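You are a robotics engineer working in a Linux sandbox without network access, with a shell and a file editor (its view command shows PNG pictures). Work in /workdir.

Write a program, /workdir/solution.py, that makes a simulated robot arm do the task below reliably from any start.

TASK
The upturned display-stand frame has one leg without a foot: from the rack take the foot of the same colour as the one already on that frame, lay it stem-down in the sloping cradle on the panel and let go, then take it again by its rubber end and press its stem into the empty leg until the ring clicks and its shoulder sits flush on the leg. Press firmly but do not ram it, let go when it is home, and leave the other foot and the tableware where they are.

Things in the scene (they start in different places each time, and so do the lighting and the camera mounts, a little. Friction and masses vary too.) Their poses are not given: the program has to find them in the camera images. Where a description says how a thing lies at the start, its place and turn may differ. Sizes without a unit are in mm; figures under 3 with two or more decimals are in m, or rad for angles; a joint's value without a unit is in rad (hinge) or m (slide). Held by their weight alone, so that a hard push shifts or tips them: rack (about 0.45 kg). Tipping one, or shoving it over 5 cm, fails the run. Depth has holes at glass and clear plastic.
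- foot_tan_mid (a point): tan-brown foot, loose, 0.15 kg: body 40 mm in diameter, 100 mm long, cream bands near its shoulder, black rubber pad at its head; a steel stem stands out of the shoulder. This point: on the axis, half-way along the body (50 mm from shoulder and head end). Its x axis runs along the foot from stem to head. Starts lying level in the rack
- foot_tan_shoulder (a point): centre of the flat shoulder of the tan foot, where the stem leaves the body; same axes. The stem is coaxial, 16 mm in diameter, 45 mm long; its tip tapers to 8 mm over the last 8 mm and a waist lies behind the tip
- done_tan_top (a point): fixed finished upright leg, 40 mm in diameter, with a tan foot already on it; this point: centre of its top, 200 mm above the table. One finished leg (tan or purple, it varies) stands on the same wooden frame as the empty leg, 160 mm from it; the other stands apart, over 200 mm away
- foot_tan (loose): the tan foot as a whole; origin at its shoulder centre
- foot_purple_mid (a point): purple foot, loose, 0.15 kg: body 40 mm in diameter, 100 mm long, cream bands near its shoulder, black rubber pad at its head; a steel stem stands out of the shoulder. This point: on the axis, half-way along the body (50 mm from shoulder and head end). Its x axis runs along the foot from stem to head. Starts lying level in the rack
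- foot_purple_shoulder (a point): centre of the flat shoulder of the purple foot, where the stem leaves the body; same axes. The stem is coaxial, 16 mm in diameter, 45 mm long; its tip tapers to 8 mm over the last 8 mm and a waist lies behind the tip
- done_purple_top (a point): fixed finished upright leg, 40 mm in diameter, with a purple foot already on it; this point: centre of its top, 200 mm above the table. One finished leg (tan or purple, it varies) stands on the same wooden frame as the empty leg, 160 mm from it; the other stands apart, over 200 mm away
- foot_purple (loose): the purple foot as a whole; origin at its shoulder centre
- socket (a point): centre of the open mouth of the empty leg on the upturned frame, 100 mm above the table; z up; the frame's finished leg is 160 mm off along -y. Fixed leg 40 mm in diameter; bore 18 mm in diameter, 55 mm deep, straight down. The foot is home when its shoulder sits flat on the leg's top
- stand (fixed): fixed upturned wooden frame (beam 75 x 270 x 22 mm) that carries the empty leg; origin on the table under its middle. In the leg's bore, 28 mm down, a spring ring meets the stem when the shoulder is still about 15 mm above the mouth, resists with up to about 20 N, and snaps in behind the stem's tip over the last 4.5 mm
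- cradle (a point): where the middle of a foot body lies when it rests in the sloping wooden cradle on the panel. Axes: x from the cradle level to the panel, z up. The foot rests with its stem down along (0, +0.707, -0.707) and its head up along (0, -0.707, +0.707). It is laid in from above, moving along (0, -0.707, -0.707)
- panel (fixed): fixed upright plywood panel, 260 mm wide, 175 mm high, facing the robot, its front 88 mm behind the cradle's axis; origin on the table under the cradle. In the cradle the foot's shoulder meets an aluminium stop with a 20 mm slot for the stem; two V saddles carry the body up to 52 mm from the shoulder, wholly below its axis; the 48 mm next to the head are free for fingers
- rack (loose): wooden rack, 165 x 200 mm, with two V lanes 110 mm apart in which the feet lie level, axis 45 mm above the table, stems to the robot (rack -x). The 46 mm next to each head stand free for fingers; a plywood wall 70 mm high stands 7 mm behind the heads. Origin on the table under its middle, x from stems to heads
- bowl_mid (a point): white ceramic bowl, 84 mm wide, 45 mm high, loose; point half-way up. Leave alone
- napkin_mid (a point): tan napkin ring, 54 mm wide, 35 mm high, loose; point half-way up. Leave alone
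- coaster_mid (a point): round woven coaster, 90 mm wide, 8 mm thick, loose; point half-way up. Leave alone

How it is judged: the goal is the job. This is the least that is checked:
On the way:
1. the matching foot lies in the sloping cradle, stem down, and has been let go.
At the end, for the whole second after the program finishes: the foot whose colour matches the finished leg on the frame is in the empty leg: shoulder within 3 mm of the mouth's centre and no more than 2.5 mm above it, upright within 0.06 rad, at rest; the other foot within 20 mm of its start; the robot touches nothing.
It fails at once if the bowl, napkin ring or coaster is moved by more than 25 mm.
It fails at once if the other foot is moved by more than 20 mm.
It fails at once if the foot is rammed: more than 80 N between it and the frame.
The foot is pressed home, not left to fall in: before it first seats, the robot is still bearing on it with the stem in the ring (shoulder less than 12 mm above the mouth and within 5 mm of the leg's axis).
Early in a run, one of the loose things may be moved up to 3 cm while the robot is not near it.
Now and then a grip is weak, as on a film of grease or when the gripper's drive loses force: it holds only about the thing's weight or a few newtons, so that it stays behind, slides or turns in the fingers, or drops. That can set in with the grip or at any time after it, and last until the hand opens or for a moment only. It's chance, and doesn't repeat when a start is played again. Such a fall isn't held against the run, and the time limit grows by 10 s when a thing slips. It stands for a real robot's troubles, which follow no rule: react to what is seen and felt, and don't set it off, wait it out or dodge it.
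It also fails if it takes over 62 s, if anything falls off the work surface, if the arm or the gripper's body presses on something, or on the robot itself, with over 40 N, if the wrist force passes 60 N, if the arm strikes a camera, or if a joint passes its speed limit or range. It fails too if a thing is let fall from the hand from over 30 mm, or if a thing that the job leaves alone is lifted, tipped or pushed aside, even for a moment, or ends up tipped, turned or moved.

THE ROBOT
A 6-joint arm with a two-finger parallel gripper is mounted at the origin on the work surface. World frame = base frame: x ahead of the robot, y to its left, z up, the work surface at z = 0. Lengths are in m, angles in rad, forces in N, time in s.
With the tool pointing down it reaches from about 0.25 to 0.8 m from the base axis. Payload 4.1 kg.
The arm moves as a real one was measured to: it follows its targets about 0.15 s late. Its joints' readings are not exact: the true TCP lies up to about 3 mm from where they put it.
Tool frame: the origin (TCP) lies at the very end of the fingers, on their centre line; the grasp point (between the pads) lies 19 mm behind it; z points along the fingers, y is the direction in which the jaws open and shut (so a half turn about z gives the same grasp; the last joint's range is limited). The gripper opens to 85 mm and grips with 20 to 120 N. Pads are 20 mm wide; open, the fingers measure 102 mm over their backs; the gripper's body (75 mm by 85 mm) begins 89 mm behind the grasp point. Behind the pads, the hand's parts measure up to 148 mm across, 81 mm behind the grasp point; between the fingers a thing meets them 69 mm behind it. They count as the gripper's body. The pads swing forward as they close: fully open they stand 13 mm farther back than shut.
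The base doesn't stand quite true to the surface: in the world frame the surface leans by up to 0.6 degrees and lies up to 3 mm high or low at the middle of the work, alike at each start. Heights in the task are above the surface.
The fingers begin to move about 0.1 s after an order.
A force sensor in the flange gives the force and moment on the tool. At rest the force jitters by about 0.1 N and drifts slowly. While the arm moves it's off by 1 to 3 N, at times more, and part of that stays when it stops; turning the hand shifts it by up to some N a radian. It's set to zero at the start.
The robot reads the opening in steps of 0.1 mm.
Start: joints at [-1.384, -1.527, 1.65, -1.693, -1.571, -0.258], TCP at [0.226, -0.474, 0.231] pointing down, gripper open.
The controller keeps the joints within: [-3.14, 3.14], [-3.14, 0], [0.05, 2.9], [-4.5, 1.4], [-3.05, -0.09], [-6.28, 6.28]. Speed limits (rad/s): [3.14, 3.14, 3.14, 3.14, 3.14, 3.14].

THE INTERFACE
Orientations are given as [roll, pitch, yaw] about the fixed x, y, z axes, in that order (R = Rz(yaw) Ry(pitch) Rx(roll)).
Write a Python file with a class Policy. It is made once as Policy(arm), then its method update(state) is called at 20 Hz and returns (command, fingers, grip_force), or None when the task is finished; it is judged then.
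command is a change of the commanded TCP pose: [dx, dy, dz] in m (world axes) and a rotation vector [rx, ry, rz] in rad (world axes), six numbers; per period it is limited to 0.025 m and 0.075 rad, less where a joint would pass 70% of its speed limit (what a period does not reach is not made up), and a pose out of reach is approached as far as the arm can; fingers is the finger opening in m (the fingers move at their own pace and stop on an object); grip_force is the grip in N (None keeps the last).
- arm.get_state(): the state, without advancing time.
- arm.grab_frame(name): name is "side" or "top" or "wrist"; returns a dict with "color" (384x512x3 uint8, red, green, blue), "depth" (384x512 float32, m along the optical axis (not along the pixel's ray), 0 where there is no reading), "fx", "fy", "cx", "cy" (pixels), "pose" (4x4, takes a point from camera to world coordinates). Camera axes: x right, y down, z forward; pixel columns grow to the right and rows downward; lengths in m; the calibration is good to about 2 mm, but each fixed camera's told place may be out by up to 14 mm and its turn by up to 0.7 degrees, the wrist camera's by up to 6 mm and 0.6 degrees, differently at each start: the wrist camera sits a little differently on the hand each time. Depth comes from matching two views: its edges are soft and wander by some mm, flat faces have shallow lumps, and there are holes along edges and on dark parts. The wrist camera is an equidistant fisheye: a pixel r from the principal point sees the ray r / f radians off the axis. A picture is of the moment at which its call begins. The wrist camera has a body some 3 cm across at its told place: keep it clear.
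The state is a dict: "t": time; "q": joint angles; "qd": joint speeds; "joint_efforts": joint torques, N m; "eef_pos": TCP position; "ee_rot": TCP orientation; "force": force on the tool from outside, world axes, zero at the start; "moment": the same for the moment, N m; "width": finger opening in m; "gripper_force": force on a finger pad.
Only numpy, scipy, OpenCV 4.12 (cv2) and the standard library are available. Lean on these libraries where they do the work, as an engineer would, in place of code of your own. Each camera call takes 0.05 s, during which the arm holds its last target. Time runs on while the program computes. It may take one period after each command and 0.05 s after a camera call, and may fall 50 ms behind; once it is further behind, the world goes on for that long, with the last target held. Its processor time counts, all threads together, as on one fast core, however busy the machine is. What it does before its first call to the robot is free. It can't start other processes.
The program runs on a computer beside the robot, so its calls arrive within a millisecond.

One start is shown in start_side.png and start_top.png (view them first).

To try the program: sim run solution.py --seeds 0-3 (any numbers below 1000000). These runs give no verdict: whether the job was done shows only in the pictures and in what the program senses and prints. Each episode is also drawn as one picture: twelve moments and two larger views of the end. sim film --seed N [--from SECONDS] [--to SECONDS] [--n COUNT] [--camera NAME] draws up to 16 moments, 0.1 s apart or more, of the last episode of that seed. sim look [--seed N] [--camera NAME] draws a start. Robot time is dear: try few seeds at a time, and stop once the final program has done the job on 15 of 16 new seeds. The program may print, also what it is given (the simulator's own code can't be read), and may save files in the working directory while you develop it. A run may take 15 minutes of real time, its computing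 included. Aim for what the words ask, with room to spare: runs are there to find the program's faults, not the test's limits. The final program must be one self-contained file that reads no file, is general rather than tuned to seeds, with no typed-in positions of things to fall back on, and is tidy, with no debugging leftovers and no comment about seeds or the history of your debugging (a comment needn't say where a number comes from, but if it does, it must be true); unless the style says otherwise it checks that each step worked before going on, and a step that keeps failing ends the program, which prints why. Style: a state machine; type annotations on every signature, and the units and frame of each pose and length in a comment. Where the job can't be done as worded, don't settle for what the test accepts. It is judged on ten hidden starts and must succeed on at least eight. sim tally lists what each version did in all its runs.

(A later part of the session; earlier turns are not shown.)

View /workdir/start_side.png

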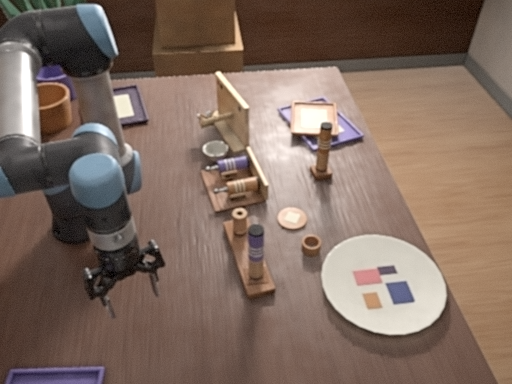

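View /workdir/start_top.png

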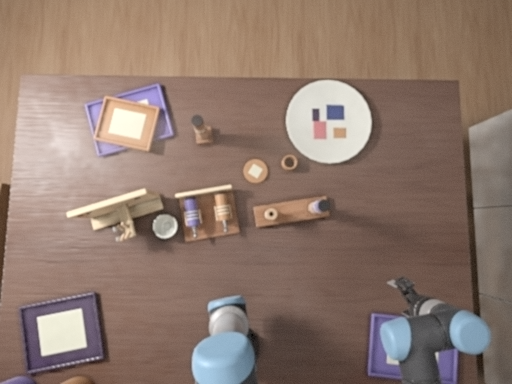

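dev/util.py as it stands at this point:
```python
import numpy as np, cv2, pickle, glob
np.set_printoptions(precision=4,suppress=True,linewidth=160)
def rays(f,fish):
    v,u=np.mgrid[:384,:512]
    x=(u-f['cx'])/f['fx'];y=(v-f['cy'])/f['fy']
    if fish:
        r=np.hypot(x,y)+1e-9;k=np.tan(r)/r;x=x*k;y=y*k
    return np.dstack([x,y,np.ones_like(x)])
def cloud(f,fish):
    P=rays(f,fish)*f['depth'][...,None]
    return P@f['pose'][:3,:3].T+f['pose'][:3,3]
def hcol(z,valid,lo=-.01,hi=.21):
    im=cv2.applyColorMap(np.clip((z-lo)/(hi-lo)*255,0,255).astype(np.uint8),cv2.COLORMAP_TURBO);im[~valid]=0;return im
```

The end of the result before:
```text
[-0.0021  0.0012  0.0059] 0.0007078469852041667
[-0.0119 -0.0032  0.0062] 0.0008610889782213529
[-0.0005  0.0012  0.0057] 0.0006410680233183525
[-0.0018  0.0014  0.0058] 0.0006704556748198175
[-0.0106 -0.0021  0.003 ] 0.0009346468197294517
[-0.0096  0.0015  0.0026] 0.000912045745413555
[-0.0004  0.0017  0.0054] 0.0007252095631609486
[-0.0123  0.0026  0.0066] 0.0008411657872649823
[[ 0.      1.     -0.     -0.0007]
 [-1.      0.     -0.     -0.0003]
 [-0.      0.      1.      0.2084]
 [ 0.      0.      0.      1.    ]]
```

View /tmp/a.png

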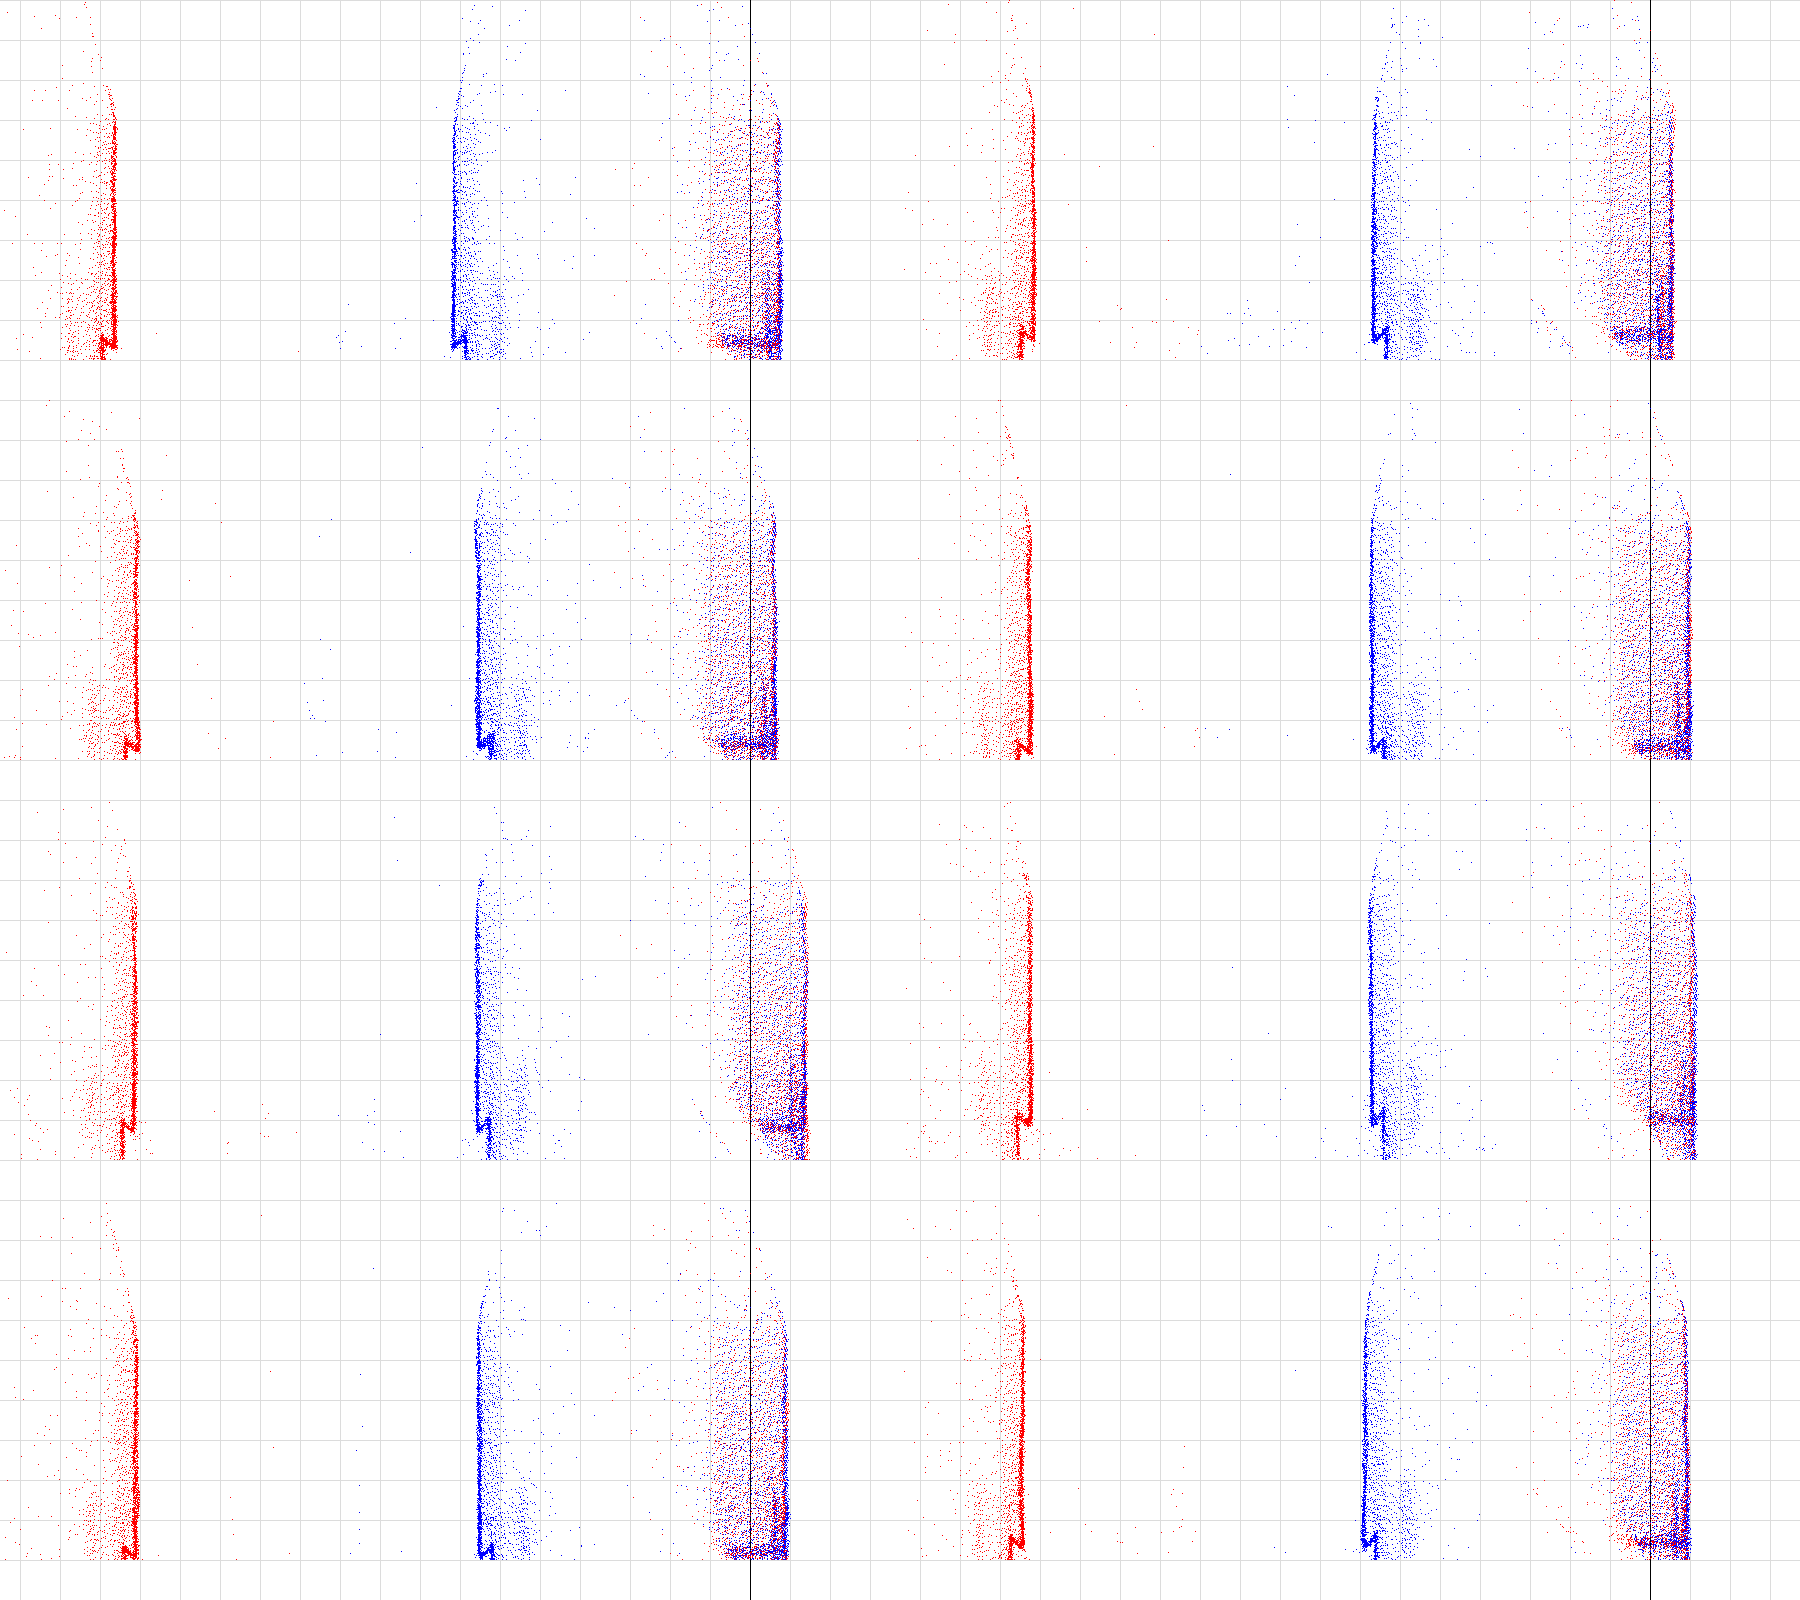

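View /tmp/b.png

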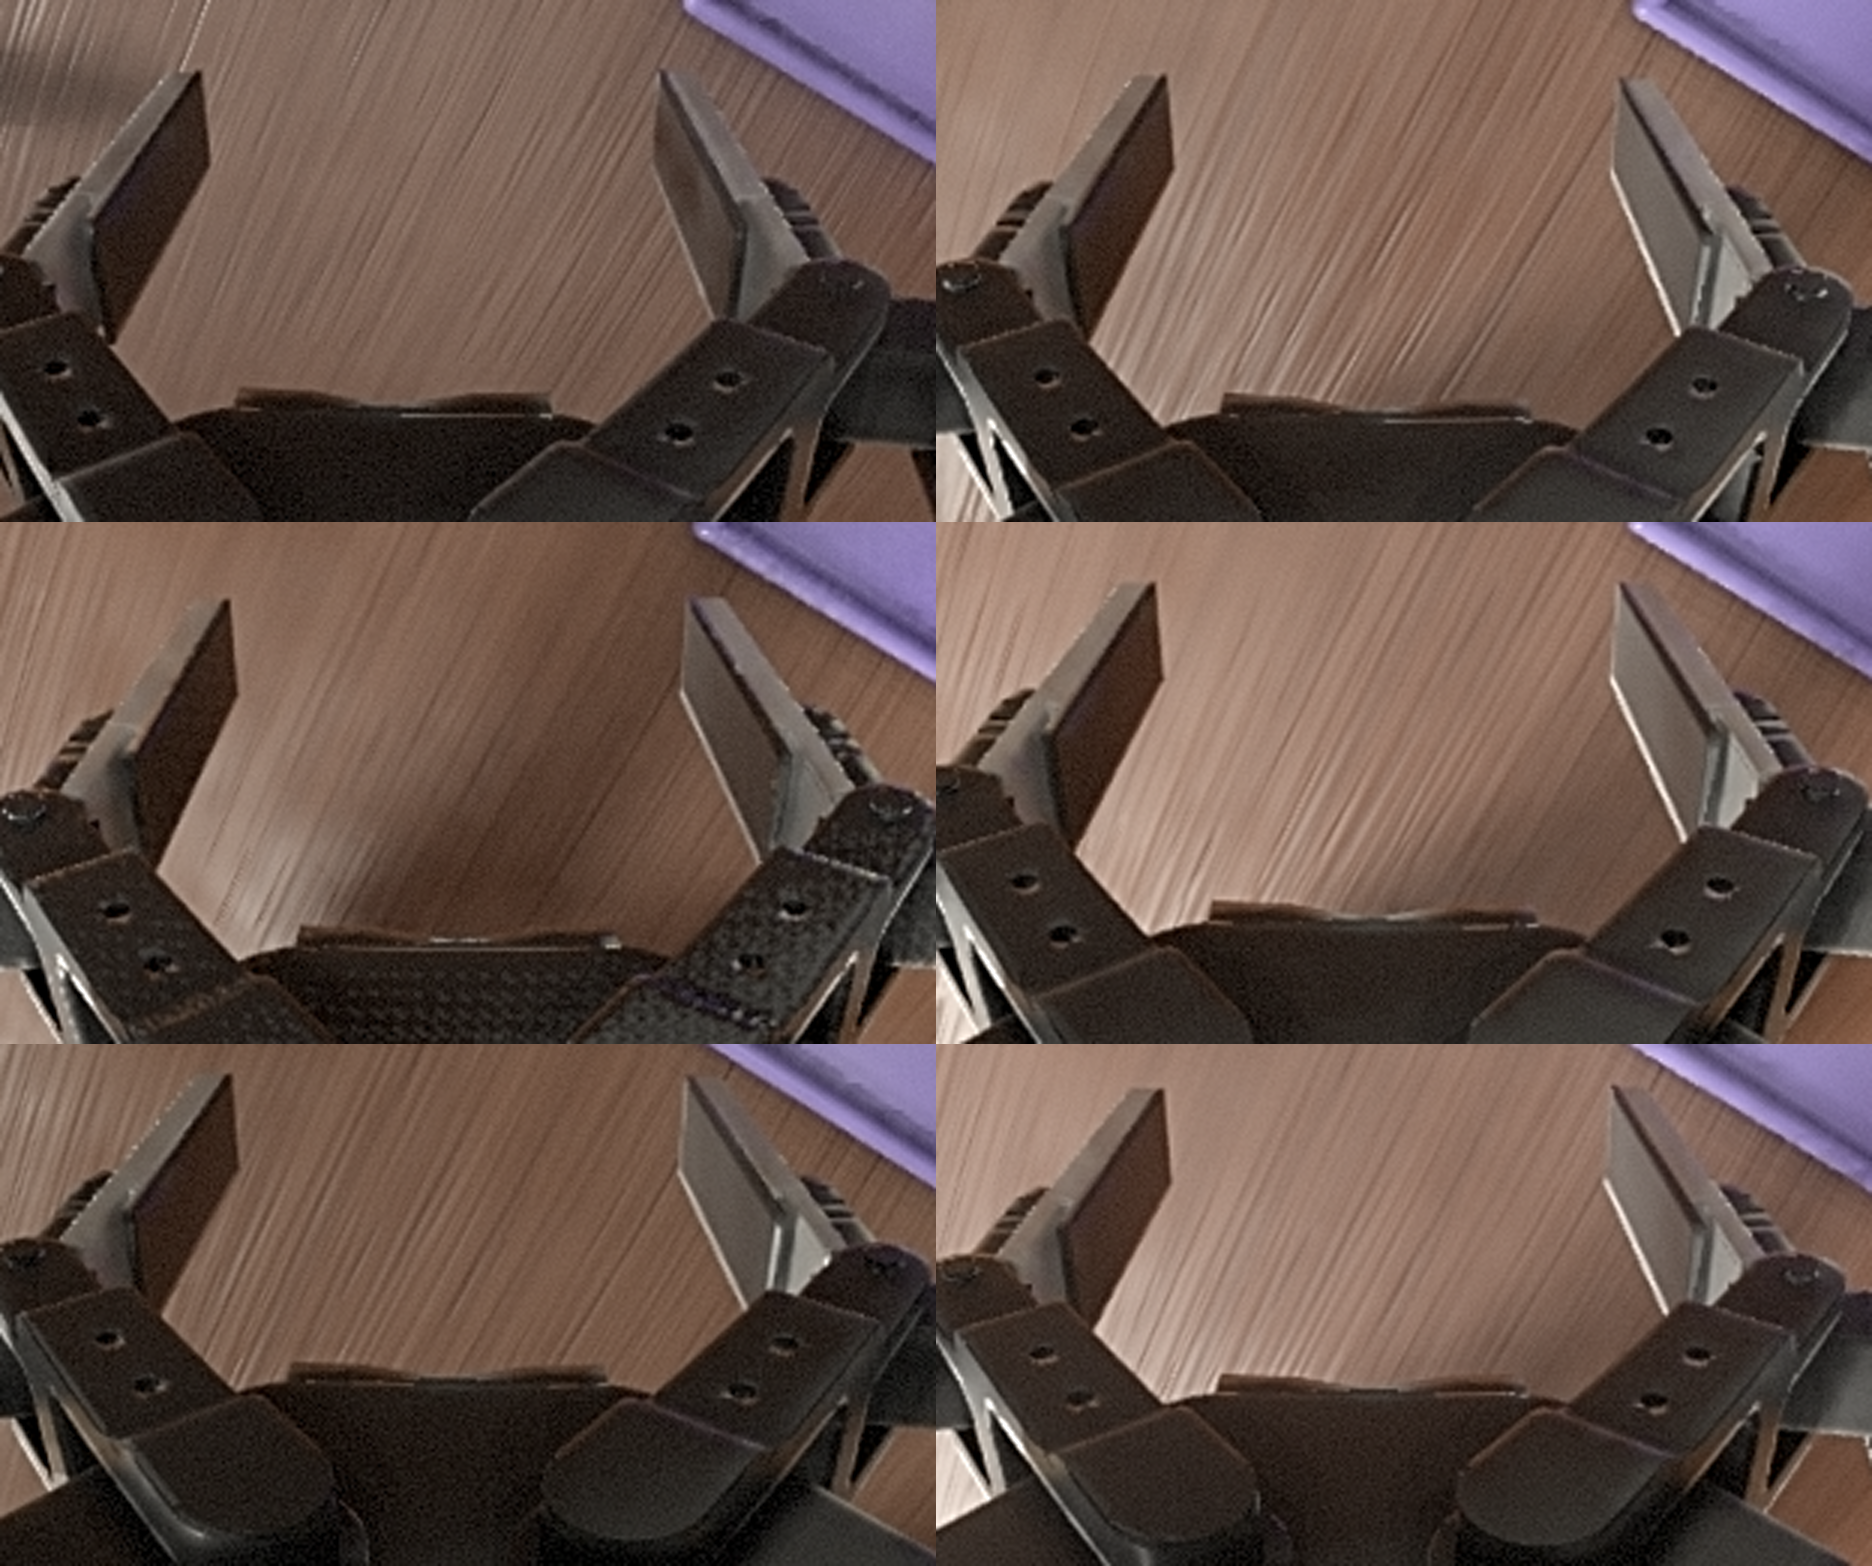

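```bash
cd /workdir; cat > dev/coarse.py <<'E'
import numpy as np, cv2
from util import *
from scipy.spatial.transform import Rotation
CELL=0.004; ORG=np.array([0.15,-0.7]); SH=(190,350)
def fit_plane(P,tols):
    c=np.array([0,0,np.median(P[:,2])]);A=np.c_[P[:,:2],np.ones(len(P))]
    for t in tols:
        m=abs(A@c-P[:,2])<t
        c=np.linalg.lstsq(A[m],P[m,2],rcond=None)[0]
    return c
def height_map(f):
    P=cloud(f,0)[f['depth']>0]
    ij=np.floor((P[:,:2]-ORG)/CELL).astype(int)
    m=(ij>=0).all(1)&(ij<SH).all(1)&(P[:,2]>-.06)
    P=P[m];ij=ij[m]
    c=fit_plane(P[::7],(.02,.01,.006,.004))
    h=P[:,2]-P[:,:2]@c[:2]-c[2]
    H=np.full(SH,-1,np.float32);np.maximum.at(H,(ij[:,0],ij[:,1]),h.astype(np.float32))
    H=np.where(H<-.5,cv2.dilate(H,np.ones((3,3))),H)
    return np.clip(H,0,.25),c
STAND=[(0,-.08,.075,.27,.022),(0,0,.036,.036,.1),(0,-.16,.036,.036,.2)]
RACK=[(0,0,.165,.2,.01),(.02,.055,.1,.036,.062),(.02,-.055,.1,.036,.062),(.08,0,.01,.2,.07)]
PANEL=[(.02,0,.12,.05,.11),(.094,0,.016,.26,.175)]
def match(H,boxes,margin=.016):
    n=55;g=np.arange(-n,n+1)*CELL;X,Y=np.meshgrid(g,g,indexing='ij')
    Hp=cv2.copyMakeBorder(H,n,n,n,n,cv2.BORDER_CONSTANT,value=0)
    best=None
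    for yaw in np.arange(-.8,.81,.08):
        x=X*np.cos(yaw)+Y*np.sin(yaw);y=-X*np.sin(yaw)+Y*np.cos(yaw)
        T=np.zeros_like(X,np.float32);M=T.copy()
        for cx,cy,sx,sy,h in boxes:
            d=np.maximum(abs(x-cx)-sx/2,abs(y-cy)-sy/2);T[d<=0]=h;M[d<=margin]=1
        s=(cv2.matchTemplate(Hp*Hp,M,cv2.TM_CCORR)-2*cv2.matchTemplate(Hp,T,cv2.TM_CCORR))/(T*T).sum()+1
        i=np.unravel_index(s.argmin(),s.shape)
        if best is None or s[i]<best[0]: best=(s[i],ORG+(np.array(i)+.5)*CELL,yaw)
    return best
if __name__=='__main__':
    import time;ims=[]
    for p in sorted(glob.glob('data/start*')):
        st,fr=pickle.load(open(p,'rb'));t=time.process_time()
        H,c=height_map(fr['top']);im=hcol(H,H>-1)
        for B in (STAND,RACK,PANEL):
            s,xy,yaw=match(H,B);print('%.2f'%s,xy,'%.2f'%yaw,end=' | ')
            cv2.circle(im,tuple(((xy-ORG)/CELL).astype(int)[::-1].tolist()),2,(255,255,255),-1)
        print(time.process_time()-t);ims.append(im[::-1,::-1])
    cv2.imwrite('/tmp/a.png',cv2.resize(np.vstack([np.hstack(ims[i:i+2]) for i in range(0,8,2)]),None,fx=2,fy=2))
E
python3 dev/coarse.py
```

View /tmp/a.png

```text
0.31 [ 0.456 -0.258] 0.24 | 0.27 [ 0.452 -0.014] -0.08 | 0.56 [0.44  0.042] -0.08 | 0.35555258599999995
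0.31 [ 0.488 -0.246] -0.24 | 0.25 [0.484 0.034] -0.00 | 0.57 [0.468 0.086] -0.00 | 0.28655121399999994
0.34 [ 0.48  -0.334] -0.24 | 0.29 [ 0.46 -0.09] -0.16 | 0.55 [0.544 0.218] 0.16 | 0.2585906600000001
0.27 [ 0.46 -0.33] 0.08 | 0.30 [ 0.496 -0.058] 0.16 | 0.53 [ 0.492 -0.114] 0.16 | 0.25794286
0.35 [ 0.524 -0.282] -0.16 | 0.28 [ 0.472 -0.014] 0.08 | 0.55 [0.452 0.038] 0.08 | 0.2593449240000001
0.48 [0.676 0.186] -0.16 | 0.26 [ 0.46  -0.062] -0.08 | 0.56 [ 0.444 -0.11 ] -0.08 | 0.27581883699999965
0.30 [ 0.488 -0.254] -0.08 | 0.26 [0.44  0.042] 0.08 | 0.51 [0.424 0.094] 0.08 | 0.2722668380000002
0.35 [ 0.528 -0.198] -0.16 | 0.27 [0.476 0.026] -0.00 | 0.53 [0.464 0.082] -0.00 | 0.2835461960000001
```

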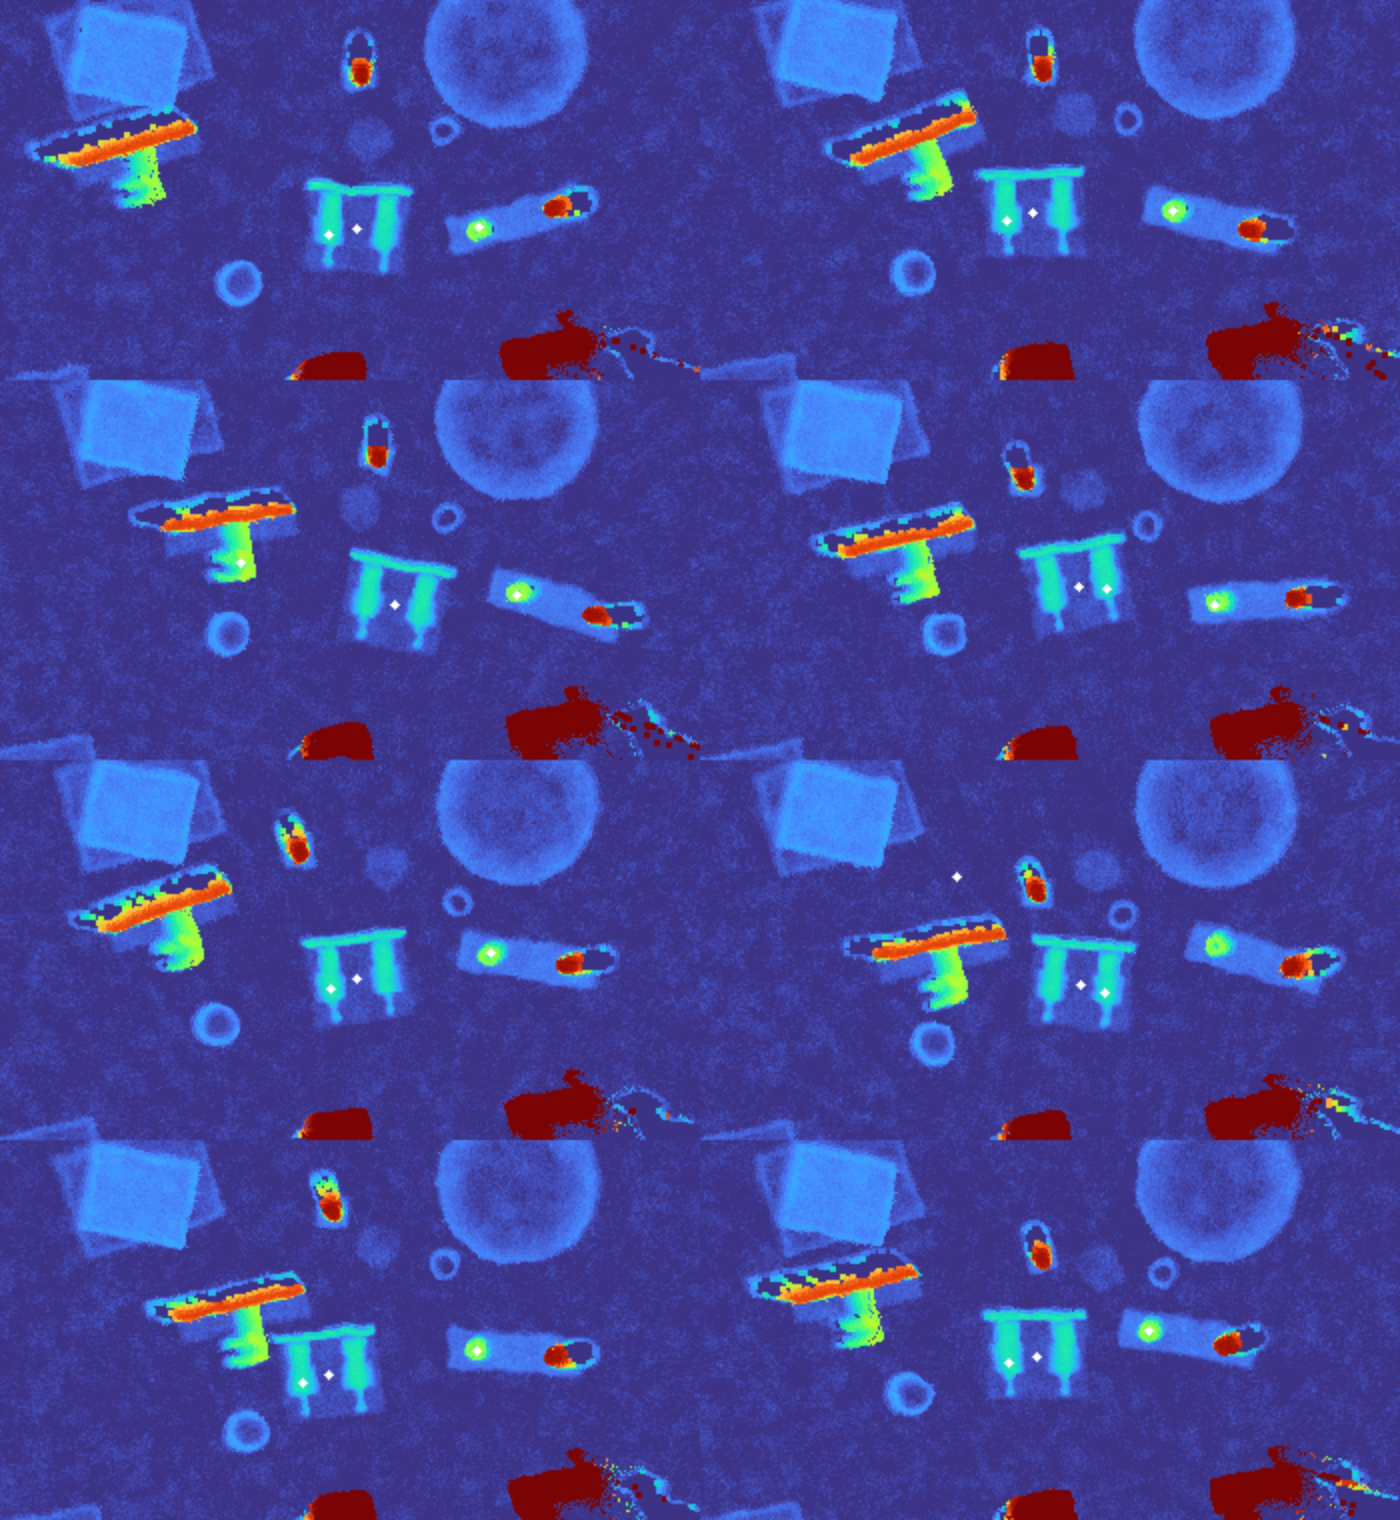

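```bash
cd /workdir; cat >> dev/coarse.py <<'E'
def blobs(H,lo):
    n,lab=cv2.connectedComponents((H>lo).astype(np.uint8));out=[]
    for k in range(1,n):
        ij=np.argwhere(lab==k)
        if len(ij)<12: continue
        h=H[lab==k];top=np.percentile(h,90)
        xy=(ORG+(ij+.5)*CELL)[h>top-.02]
        c=xy.mean(0);d=np.linalg.svd(xy-c,full_matrices=False)[2][0];s=(xy-c)@d
        out.append((c+d*(s.max()+s.min())/2,d,np.ptp(s),top))
    return out
def scene(f):
    H,c=height_map(f);B=blobs(H,.14)
    p=min((b for b in B if .15<b[3]<.2),key=lambda b:abs(b[2]-.26))
    n=np.array([p[1][1],-p[1][0]]);n*=np.sign(n@p[0])
    legs=[b for b in B if .18<b[3]<.22 and b[2]<.08]
    socks=[b for b in blobs(H,.08) if .085<b[3]<.115 and b[2]<.06]
    s,l=min(((s,l) for s in socks for l in legs),key=lambda q:abs(np.linalg.norm(q[0][0]-q[1][0])-.16))
    return dict(cradle=p[0]-.094*n,pyaw=np.arctan2(n[1],n[0]),plen=p[2],sock=s[0],leg=l[0],d=np.linalg.norm(s[0]-l[0]),rack=match(H,RACK))
E
cat > /tmp/v.py <<'E'
import sys;sys.path.insert(0,'dev')
from coarse import *
for p in sorted(glob.glob('data/start*')):
    st,fr=pickle.load(open(p,'rb'));print(scene(fr['top']))
E
python3 /tmp/v.py
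cat > dev/survey.py <<'E'
import sys;sys.path.insert(0,'/workdir/dev')
from coarse import *
import time
def rot(yaw,tilt=0): return Rotation.from_euler('z',yaw)*Rotation.from_euler('y',tilt)*Rotation.from_euler('x',np.pi)
class Policy:
    def __init__(s,arm): s.arm=arm;s.g=None;s.fr={};s.log=[]
    def update(s,st):
        s.st=st;s.log.append(st)
        if s.g is None: s.g=s.run()
        return next(s.g,None)
    def move(s,p,yaw,tilt=0):
        a=s.c.copy();b=np.r_[p,yaw,tilt]
        T=max(np.linalg.norm(b[:3]-a[:3])/.4,np.linalg.norm(b[3:]-a[3:])/1.4,.3)*1.57
        n=int(T*20)+1
        for i in range(1,n+1):
            c=a+(b-a)*(1-np.cos(np.pi*i/n))/2
            d=np.r_[c[:3]-s.c[:3],(rot(*c[3:])*rot(*s.c[3:]).inv()).as_rotvec()];s.c=c
            yield d,.085,40
        for i in range(9):
            yield np.zeros(6),.085,40
            if i in(2,4,6,8):print('%.2f'%s.st['t'],(s.st['eef_pos']-p)*1000,(Rotation.from_euler('xyz',s.st['ee_rot'])*rot(yaw,tilt).inv()).as_rotvec(),s.st['force'],s.st['q'] if i==8 else '')
    def snap(s,n): s.fr[n]=(s.arm.get_state(),s.arm.grab_frame('wrist'))
    def run(s):
        s.c=np.r_[s.st['eef_pos'],s.st['ee_rot'][2],0]
        s.snap('start');top=s.arm.grab_frame('top');S=scene(top);print(S)
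        yield from s.move(np.r_[s.c[:2],.27],s.c[3])
        yield from s.move(np.r_[S['sock'],.25],-np.pi/2);s.snap('sock')
        yield from s.move(np.r_[S['sock'],.16],-np.pi/2);s.snap('sock2')
        yield from s.move(np.r_[S['sock'],.25],-np.pi/2)
        _,r,ry=S['rack']
        yield from s.move(np.r_[r+[.04,0],.15],ry-np.pi);s.snap('rack')
        py=S['pyaw'];Rz=Rotation.from_euler('z',py);c=np.r_[S['cradle'],.11]
        yield from s.move(np.r_[r,.25],ry-np.pi)
        yield from s.move(c+[0,0,.12],py-1.5*np.pi);s.snap('cr0')
        yield from s.move(c+Rz.apply([0,.05,.1]),py-1.5*np.pi,np.pi/4);s.snap('cr1')
        yield from s.move(c+Rz.apply([-.06,.05,.1]),py-1.5*np.pi,np.pi/4);s.snap('cr2')
        yield from s.move(c+Rz.apply([0,-.07,.1]),py-1.5*np.pi,-np.pi/4);s.snap('cr3')
        pickle.dump((S,s.fr,s.log),open(f'data/survey_{time.time_ns()}.pkl','wb'))
E
sim run dev/survey.py --seeds 0-1
```

```text
{'cradle': array([0.5291, 0.4088]), 'pyaw': np.float64(0.28535930274718846), 'plen': np.float64(0.2555269495047341), 'sock': array([ 0.4488, -0.2556]), 'leg': array([ 0.4938, -0.4101]), 'd': np.float64(0.16085296137381386), 'rack': (np.float32(0.2700336), array([ 0.452, -0.014]), np.float64(-0.0800000000000004))}
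{'cradle': array([0.5473, 0.2304]), 'pyaw': np.float64(0.37388128933534054), 'plen': np.float64(0.25702131268968686), 'sock': array([ 0.4869, -0.2484]), 'leg': array([ 0.448 , -0.4011]), 'd': np.float64(0.15766096030209079), 'rack': (np.float32(0.24725616), array([0.484, 0.034]), np.float64(-4.440892098500626e-16))}
{'cradle': array([0.5418, 0.2285]), 'pyaw': np.float64(0.1485678051516749), 'plen': np.float64(0.2579166263470536), 'sock': array([ 0.4851, -0.3364]), 'leg': array([ 0.4404, -0.49  ]), 'd': np.float64(0.16001087180732462), 'rack': (np.float32(0.2880848), array([ 0.46, -0.09]), np.float64(-0.16000000000000036))}
{'cradle': array([0.5032, 0.2633]), 'pyaw': np.float64(0.21514944022105784), 'plen': np.float64(0.25899961968315643), 'sock': array([ 0.4659, -0.336 ]), 'leg': array([ 0.4727, -0.4905]), 'd': np.float64(0.15467065925916704), 'rack': (np.float32(0.29828084), array([ 0.496, -0.058]), np.float64(0.15999999999999948))}
{'cradle': array([0.5261, 0.3325]), 'pyaw': np.float64(0.3372988233173116), 'plen': np.float64(0.259373757157421), 'sock': array([ 0.5193, -0.2782]), 'leg': array([ 0.5009, -0.4378]), 'd': np.float64(0.16074145984411647), 'rack': (np.float32(0.27922964), array([ 0.472, -0.014]), np.float64(0.07999999999999952))}
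{'cradle': array([0.4499, 0.2046]), 'pyaw': np.float64(0.17682536526404297), 'plen': np.float64(0.26945007010609795), 'sock': array([ 0.5377, -0.3323]), 'leg': array([ 0.4954, -0.4833]), 'd': np.float64(0.1568202860310085), 'rack': (np.float32(0.2590639), array([ 0.46 , -0.062]), np.float64(-0.0800000000000004))}
{'cradle': array([0.492 , 0.2007]), 'pyaw': np.float64(0.22696685731670965), 'plen': np.float64(0.26023558537945835), 'sock': array([ 0.4922, -0.2542]), 'leg': array([ 0.479 , -0.4116]), 'd': np.float64(0.15795828129032125), 'rack': (np.float32(0.26296097), array([0.44 , 0.042]), np.float64(0.07999999999999952))}
{'cradle': array([0.5281, 0.3719]), 'pyaw': np.float64(0.2246493233392356), 'plen': np.float64(0.25636051242384783), 'sock': array([ 0.5284, -0.1993]), 'leg': array([ 0.4988, -0.3558]), 'd': np.float64(0.1593007940073036), 'rack': (np.float32(0.26852697), array([0.476, 0.026]), np.float64(-4.440892098500626e-16))}
seed 0: ran (16.16 s, 0.11 s of it while the program computed)
  peaks (forces smoothed over 0.04 s; joint_speed as a share of its limit): {'wrist_N': 1.7, 'joint_speed': 0.65}
  printed:
    {'cradle': array([0.541 , 0.2315]), 'pyaw': np.float64(0.13925724418842408), 'plen': np.float64(0.26248010922596465), 'sock': array([ 0.4857, -0.3398]), 'leg': array([ 0.4398, -0.491 ]), 'd': np.float64(0.15804203416239926), 'rack': (np.float32(0.28176802), array([ 0.46, -0.09]), np.float64(-0.16000000000000036))}
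    0.86 [ 0.0426 -0.12   -1.3327] [-0.0004 -0.0001  0.    ] [ 0.1467 -0.5087  0.0373] 
    0.96 [ 0.0099 -0.0527 -0.3528] [-0.0001 -0.     -0.    ] [-0.196  -0.0039 -0.1589] 
    1.06 [ 0.0103 -0.0344 -0.0851] [-0. -0. -0.] [-0.0591  0.0608 -0.6004] 
    1.16 [ 0.0087 -0.0063 -0.0241] [ 0.0001 -0.     -0.    ] [ 0.0869 -0.2034 -0.6497] [-1.3841 -1.5338  1.5573 -1.5942 -1.5708 -0.2581]
    2.51 [-1.9337 -0.9823  0.0871] [0.0003 0.     0.0043] [ 2.3177 -1.3806 -0.6651] 
    2.61 [-0.5102 -0.2499 -0.01  ] [0.0002 0.     0.0013] [ 2.7211 -1.2752 -0.2336] 
    2.71 [-0.123  -0.0439 -0.0092] [0.0001 0.     0.0004] [ 2.3628 -1.2719 -0.0921] 
    2.81 [-0.0353 -0.0226  0.0029] [ 0.0001 -0.      0.0001] [ 2.4247 -1.1863 -0.0634] [-0.8387 -1.3672  1.42   -1.6235 -1.5707  0.732 ]
    3.51 [-0.1212  0.1096  3.0115] [ 0.0011  0.0008 -0.    ] [ 2.8252 -0.6832 -0.7939] 
    3.61 [-0.0379  0.0272  0.7916] [ 0.0005  0.0003 -0.    ] [ 2.3604 -0.9132 -0.4827] 
    3.71 [-0.0186  0.0051  0.2001] [ 0.0002  0.0001 -0.    ] [ 2.5374 -1.1848 -0.1726] 
    3.81 [-0.0099 -0.0046  0.0535] [ 0.0001  0.     -0.    ] [ 2.4294 -1.1726 -0.3145] [-0.8386 -1.3323  1.6098 -1.8482 -1.5707  0.7322]
    4.51 [ 0.2433 -0.2704 -3.0306] [-0.0009 -0.0009 -0.    ] [ 2.7742 -1.2832  0.0904] 
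    4.61 [ 0.083  -0.1024 -0.7844] [-0.0003 -0.0004 -0.    ] [ 2.4033 -0.9335 -0.252 ] 
    4.71 [ 0.0268 -0.0343 -0.2124] [-0.     -0.0001 -0.    ] [ 2.4436 -1.1325 -0.3452] 
    4.81 [ 0.0205 -0.0329 -0.0387] [-0.     -0.0001 -0.    ] [ 2.3323 -1.2459 -0.5266] [-0.8386 -1.3672  1.4201 -1.6238 -1.5707  0.7322]
    6.91 [-0.0482 -0.6936  0.2912] [ 0.     -0.      0.0058] [  3.0782 -11.1598   0.284 ] 
    7.01 [-0.0074 -0.1892  0.0896] [-0.     -0.0001  0.0017] [  3.3126 -11.8467   0.2064] 
    7.11 [ 0.0124 -0.0487  0.0249] [-0.     -0.0001  0.0005] [  3.0475 -11.4714  -0.0263] 
    7.21 [ 0.0041 -0.0376  0.0145] [-0.0001 -0.0001  0.0001] [  3.0847 -11.7088   0.0726] [-0.4451 -1.5241  1.8594 -1.9063 -1.5708  2.8564]
    7.91 [ 1.9096 -0.2268 -3.3258] [-0.0008 -0.0015 -0.0001] [  3.299  -10.7537   0.5885] 
    8.01 [ 0.5512 -0.0749 -0.8392] [-0.0004 -0.0007 -0.0001] [  3.3356 -11.531   -0.135 ] 
    8.11 [ 0.155  -0.0358 -0.2065] [-0.0002 -0.0003 -0.    ] [  3.9317 -11.2731  -0.4433] 
    8.21 [ 0.0713 -0.0243 -0.0394] [-0.0001 -0.0003 -0.    ] [  3.6544 -11.1884  -0.1368] [-0.4831 -1.6695  1.7397 -1.6412 -1.5708  2.8185]
    9.81 [-0.425  -1.6679  0.0431] [-0.0001  0.0001  0.0078] [ -4.5148 -12.8965   0.0834] 
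    9.91 [-0.1282 -0.4421 -0.017 ] [-0.0001  0.0001  0.0023] [ -4.7504 -12.943    0.1416] 
    10.01 [-0.0404 -0.1126 -0.0228] [-0.0001  0.0001  0.0006] [ -4.7655 -13.1567   0.1904] 
    10.11 [-0.0107 -0.0311 -0.0151] [-0.0001  0.      0.0002] [ -4.974  -12.9771   0.3032] [ 0.1746 -1.3738  1.4792 -1.6762 -1.5709  4.7476]
    11.21 [-0.1489 -0.4794 -0.2816] [ 0.0107  0.0029 -0.0002] [ -4.9182 -11.0183   3.3768] 
    11.31 [-0.0712 -0.0753 -0.1928] [0.0029 0.001  0.    ] [ -5.0731 -11.808    3.7738] 
    11.41 [-0.0131 -0.003  -0.0719] [0.0007 0.0003 0.    ] [ -4.8096 -12.0537   3.8937] 
    11.51 [ 0.0005  0.0141 -0.0216] [0.0002 0.     0.    ] [ -4.8708 -11.7847   3.7445] [ 0.5882 -1.0377  1.1941 -1.3178 -2.2613  5.3104]
    12.21 [2.1936 0.4565 0.1895] [ 0.     -0.0001  0.0003] [ -4.9328 -11.5838   4.2764] 
    12.31 [0.5997 0.1429 0.1263] [-0.     -0.0001  0.0001] [ -4.6968 -11.1378   4.1223] 
    12.41 [0.1687 0.036  0.0536] [-0.0001 -0.0001  0.0001] [ -4.8319 -10.9761   4.0216] 
    12.51 [0.0404 0.0116 0.0096] [-0.0001 -0.     -0.    ] [ -4.3187 -10.8749   4.0402] [ 0.6287 -1.1522  1.3593 -1.3384 -2.2448  5.358 ]
    14.51 [-0.269   0.2095 -0.2405] [-0.006  -0.0002 -0.0001] [ -4.9375 -10.1452  -3.3646] 
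    14.61 [-0.0532  0.019  -0.092 ] [-0.0017  0.     -0.0001] [ -5.1245 -10.3695  -3.7598] 
    14.71 [-0.0179 -0.0104 -0.0309] [-0.0006  0.     -0.    ] [ -4.9993 -10.1979  -3.9109] 
    14.81 [ 0.0063 -0.0056 -0.0109] [-0.0002  0.     -0.    ] [ -4.8476 -10.0578  -3.8638] [-0.3241 -1.3344  1.6114 -1.4276 -0.8861  4.0974]
seed 1: ran (16.38 s, 0.13 s of it while the program computed)
  peaks (forces smoothed over 0.04 s; joint_speed as a share of its limit): {'wrist_N': 1.71, 'joint_speed': 0.59}
  printed:
    {'cradle': array([0.5292, 0.4115]), 'pyaw': np.float64(0.28386152224738365), 'plen': np.float64(0.25823997784103936), 'sock': array([ 0.4496, -0.2569]), 'leg': array([ 0.4927, -0.4099]), 'd': np.float64(0.15898708714031276), 'rack': (np.float32(0.2736749), array([ 0.452, -0.018]), np.float64(-4.440892098500626e-16))}
    0.88 [ 0.0157 -0.1158 -1.3567] [-0.0004 -0.0001 -0.    ] [-0.0904  0.4108 -0.2772] 
    0.98 [ 0.0001 -0.0463 -0.3359] [-0.0001 -0.     -0.    ] [-0.1013  0.5105 -0.2596] 
    1.08 [ 0.0068 -0.0231 -0.0837] [-0.  0. -0.] [ 0.0112  0.3457 -0.1871] 
    1.18 [-0.0045 -0.0092 -0.0123] [ 0.  0. -0.] [ 0.0083  0.4652 -0.0961] [-1.3841 -1.5338  1.5572 -1.5942 -1.5708 -0.2581]
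    2.58 [-1.5228 -1.4879  0.1383] [ 0.0002 -0.      0.0041] [-1.6041 -0.2196 -0.0123] 
    2.68 [-0.4052 -0.3757  0.0272] [0.0001 0.     0.0013] [-1.7233 -0.9986  0.0668] 
    2.78 [-0.1201 -0.0941  0.0132] [0.0001 0.     0.0004] [-2.0099 -0.619   0.1145] 
    2.88 [-0.0374 -0.0188 -0.0017] [ 0.0001 -0.      0.0001] [-2.3997 -0.684  -0.0497] [-0.781  -1.549   1.624  -1.6457 -1.5707  0.7897]
    3.58 [-0.1282  0.1103  3.0832] [ 0.001   0.0008 -0.    ] [-1.9418 -0.635  -0.9562] 
    3.68 [-0.0506  0.0313  0.8286] [ 0.0004  0.0003 -0.    ] [-1.6745 -0.637  -0.1489] 
    3.78 [-0.0235  0.0182  0.2056] [ 0.0002  0.0001 -0.    ] [-1.7956 -0.4129  0.0139] 
    3.88 [-0.0092  0.0092  0.0602] [0.0001 0.     0.    ] [-1.4981 -0.42    0.0634] [-0.7809 -1.5083  1.8156 -1.878  -1.5707  0.7899]
    4.58 [ 0.2613 -0.266  -3.0969] [-0.0008 -0.0009  0.    ] [-1.5296 -0.7677  0.7943] 
    4.68 [ 0.0918 -0.0909 -0.8071] [-0.0003 -0.0004 -0.    ] [-1.6058 -0.4948 -0.308 ] 
    4.78 [ 0.0221 -0.0354 -0.2175] [-0.     -0.0001 -0.    ] [-1.6492 -0.4216 -0.5323] 
    4.88 [ 0.0184 -0.0181 -0.057 ] [ 0.     -0.0001 -0.    ] [-1.7246 -0.637  -0.4859] [-0.7809 -1.5489  1.6241 -1.646  -1.5707  0.7899]
    6.83 [-0.1691 -0.7919  0.3332] [0.     0.     0.0062] [-7.1615  2.8847 -0.4315] 
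    6.93 [-0.0533 -0.2078  0.0814] [-0.     -0.      0.0018] [-7.1805  2.8063 -0.0599] 
    7.03 [-0.0175 -0.0482  0.0168] [-0.     -0.0001  0.0005] [-6.6194  2.609   0.0692] 
    7.13 [-0.0206 -0.0054 -0.0022] [-0.     -0.0001  0.0001] [-6.9025  2.5708  0.3907] [-0.3123 -1.5621  1.8987 -1.9074 -1.5708  2.8292]
    7.83 [ 1.9431 -0.1408 -3.3393] [-0.0006 -0.0016 -0.    ] [-7.7903  3.1233  0.6864] 
    7.93 [ 0.5586 -0.0462 -0.8511] [-0.0002 -0.0007 -0.    ] [-6.899   2.6183  0.0442] 
    8.03 [ 0.1511 -0.0159 -0.2253] [-0.0001 -0.0003 -0.    ] [-6.6999  2.5428 -0.1873] 
    8.13 [ 0.0678 -0.0084 -0.0403] [-0.0001 -0.0003 -0.    ] [-6.6849  2.8349 -0.194 ] [-0.3405 -1.7104  1.7752 -1.6359 -1.5708  2.8011]
    10.03 [-0.309  -1.5389 -0.0442] [-0.0001  0.0002  0.0055] [-4.5393  7.6038  0.0454] 
    10.13 [-0.0812 -0.3987 -0.0522] [-0.0001  0.      0.0016] [-4.7545  7.3666  0.3299] 
    10.23 [-0.0345 -0.1072 -0.0258] [-0.0001  0.      0.0005] [-4.6075  7.2066  0.3318] 
    10.33 [-0.0022 -0.0338 -0.0072] [-0.0001 -0.      0.0001] [-4.5674  7.3222 -0.0449] [ 0.4597 -1.1717  1.2127 -1.6118 -1.5709  4.8881]
    11.43 [-0.0796 -0.3558 -0.4417] [ 0.01    0.0043 -0.0001] [-5.5089  8.6673 -4.437 ] 
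    11.53 [-0.0777 -0.0087 -0.2904] [0.0026 0.0014 0.0001] [-4.7252  8.1718 -3.9304] 
    11.63 [-0.0152  0.0056 -0.1064] [0.0006 0.0004 0.    ] [-4.9358  8.5169 -3.8748] 
    11.73 [-0.0134  0.0104 -0.0388] [0.0001 0.0001 0.    ] [-4.8492  8.3425 -4.3195] [ 0.8079 -0.7297  0.6619 -1.0391 -2.2295  5.3975]
    12.43 [2.0666 0.8048 0.2974] [ 0.     -0.0001  0.0003] [-5.2492  8.3227 -3.6485] 
    12.53 [0.5566 0.2583 0.1784] [ 0.0001 -0.0001  0.0001] [-4.9393  8.9925 -3.7955] 
    12.63 [0.1425 0.0783 0.0625] [-0.0001 -0.0001  0.0001] [-4.8416  9.2566 -3.3649] 
    12.73 [0.0324 0.0239 0.0084] [-0.0001 -0.      0.    ] [-4.8667  9.1766 -3.5007] [ 0.848  -0.8778  0.9153 -1.1171 -2.2113  5.4424]
    14.73 [-0.2829  0.1567 -0.2556] [-0.006  -0.0011 -0.0001] [-4.0404  4.4714  2.2183] 
    14.83 [-0.0552  0.0002 -0.1083] [-0.0018 -0.0002 -0.0001] [-3.8812  4.5235  2.2133] 
    14.93 [-0.0031 -0.0097 -0.0367] [-0.0006 -0.0001 -0.    ] [-4.2042  4.7811  2.2948] 
    15.03 [-0.0099 -0.0038 -0.0074] [-0.0002 -0.      0.    ] [-4.0496  4.5213  2.3374] [ 0.0015 -1.2413  1.526  -1.5839 -0.8245  4.3231]
seed 0 drawn, picture: /workdir/pics/film_10_0.png
seed 1 drawn, picture: /workdir/pics/film_10_1.png
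2 run
```

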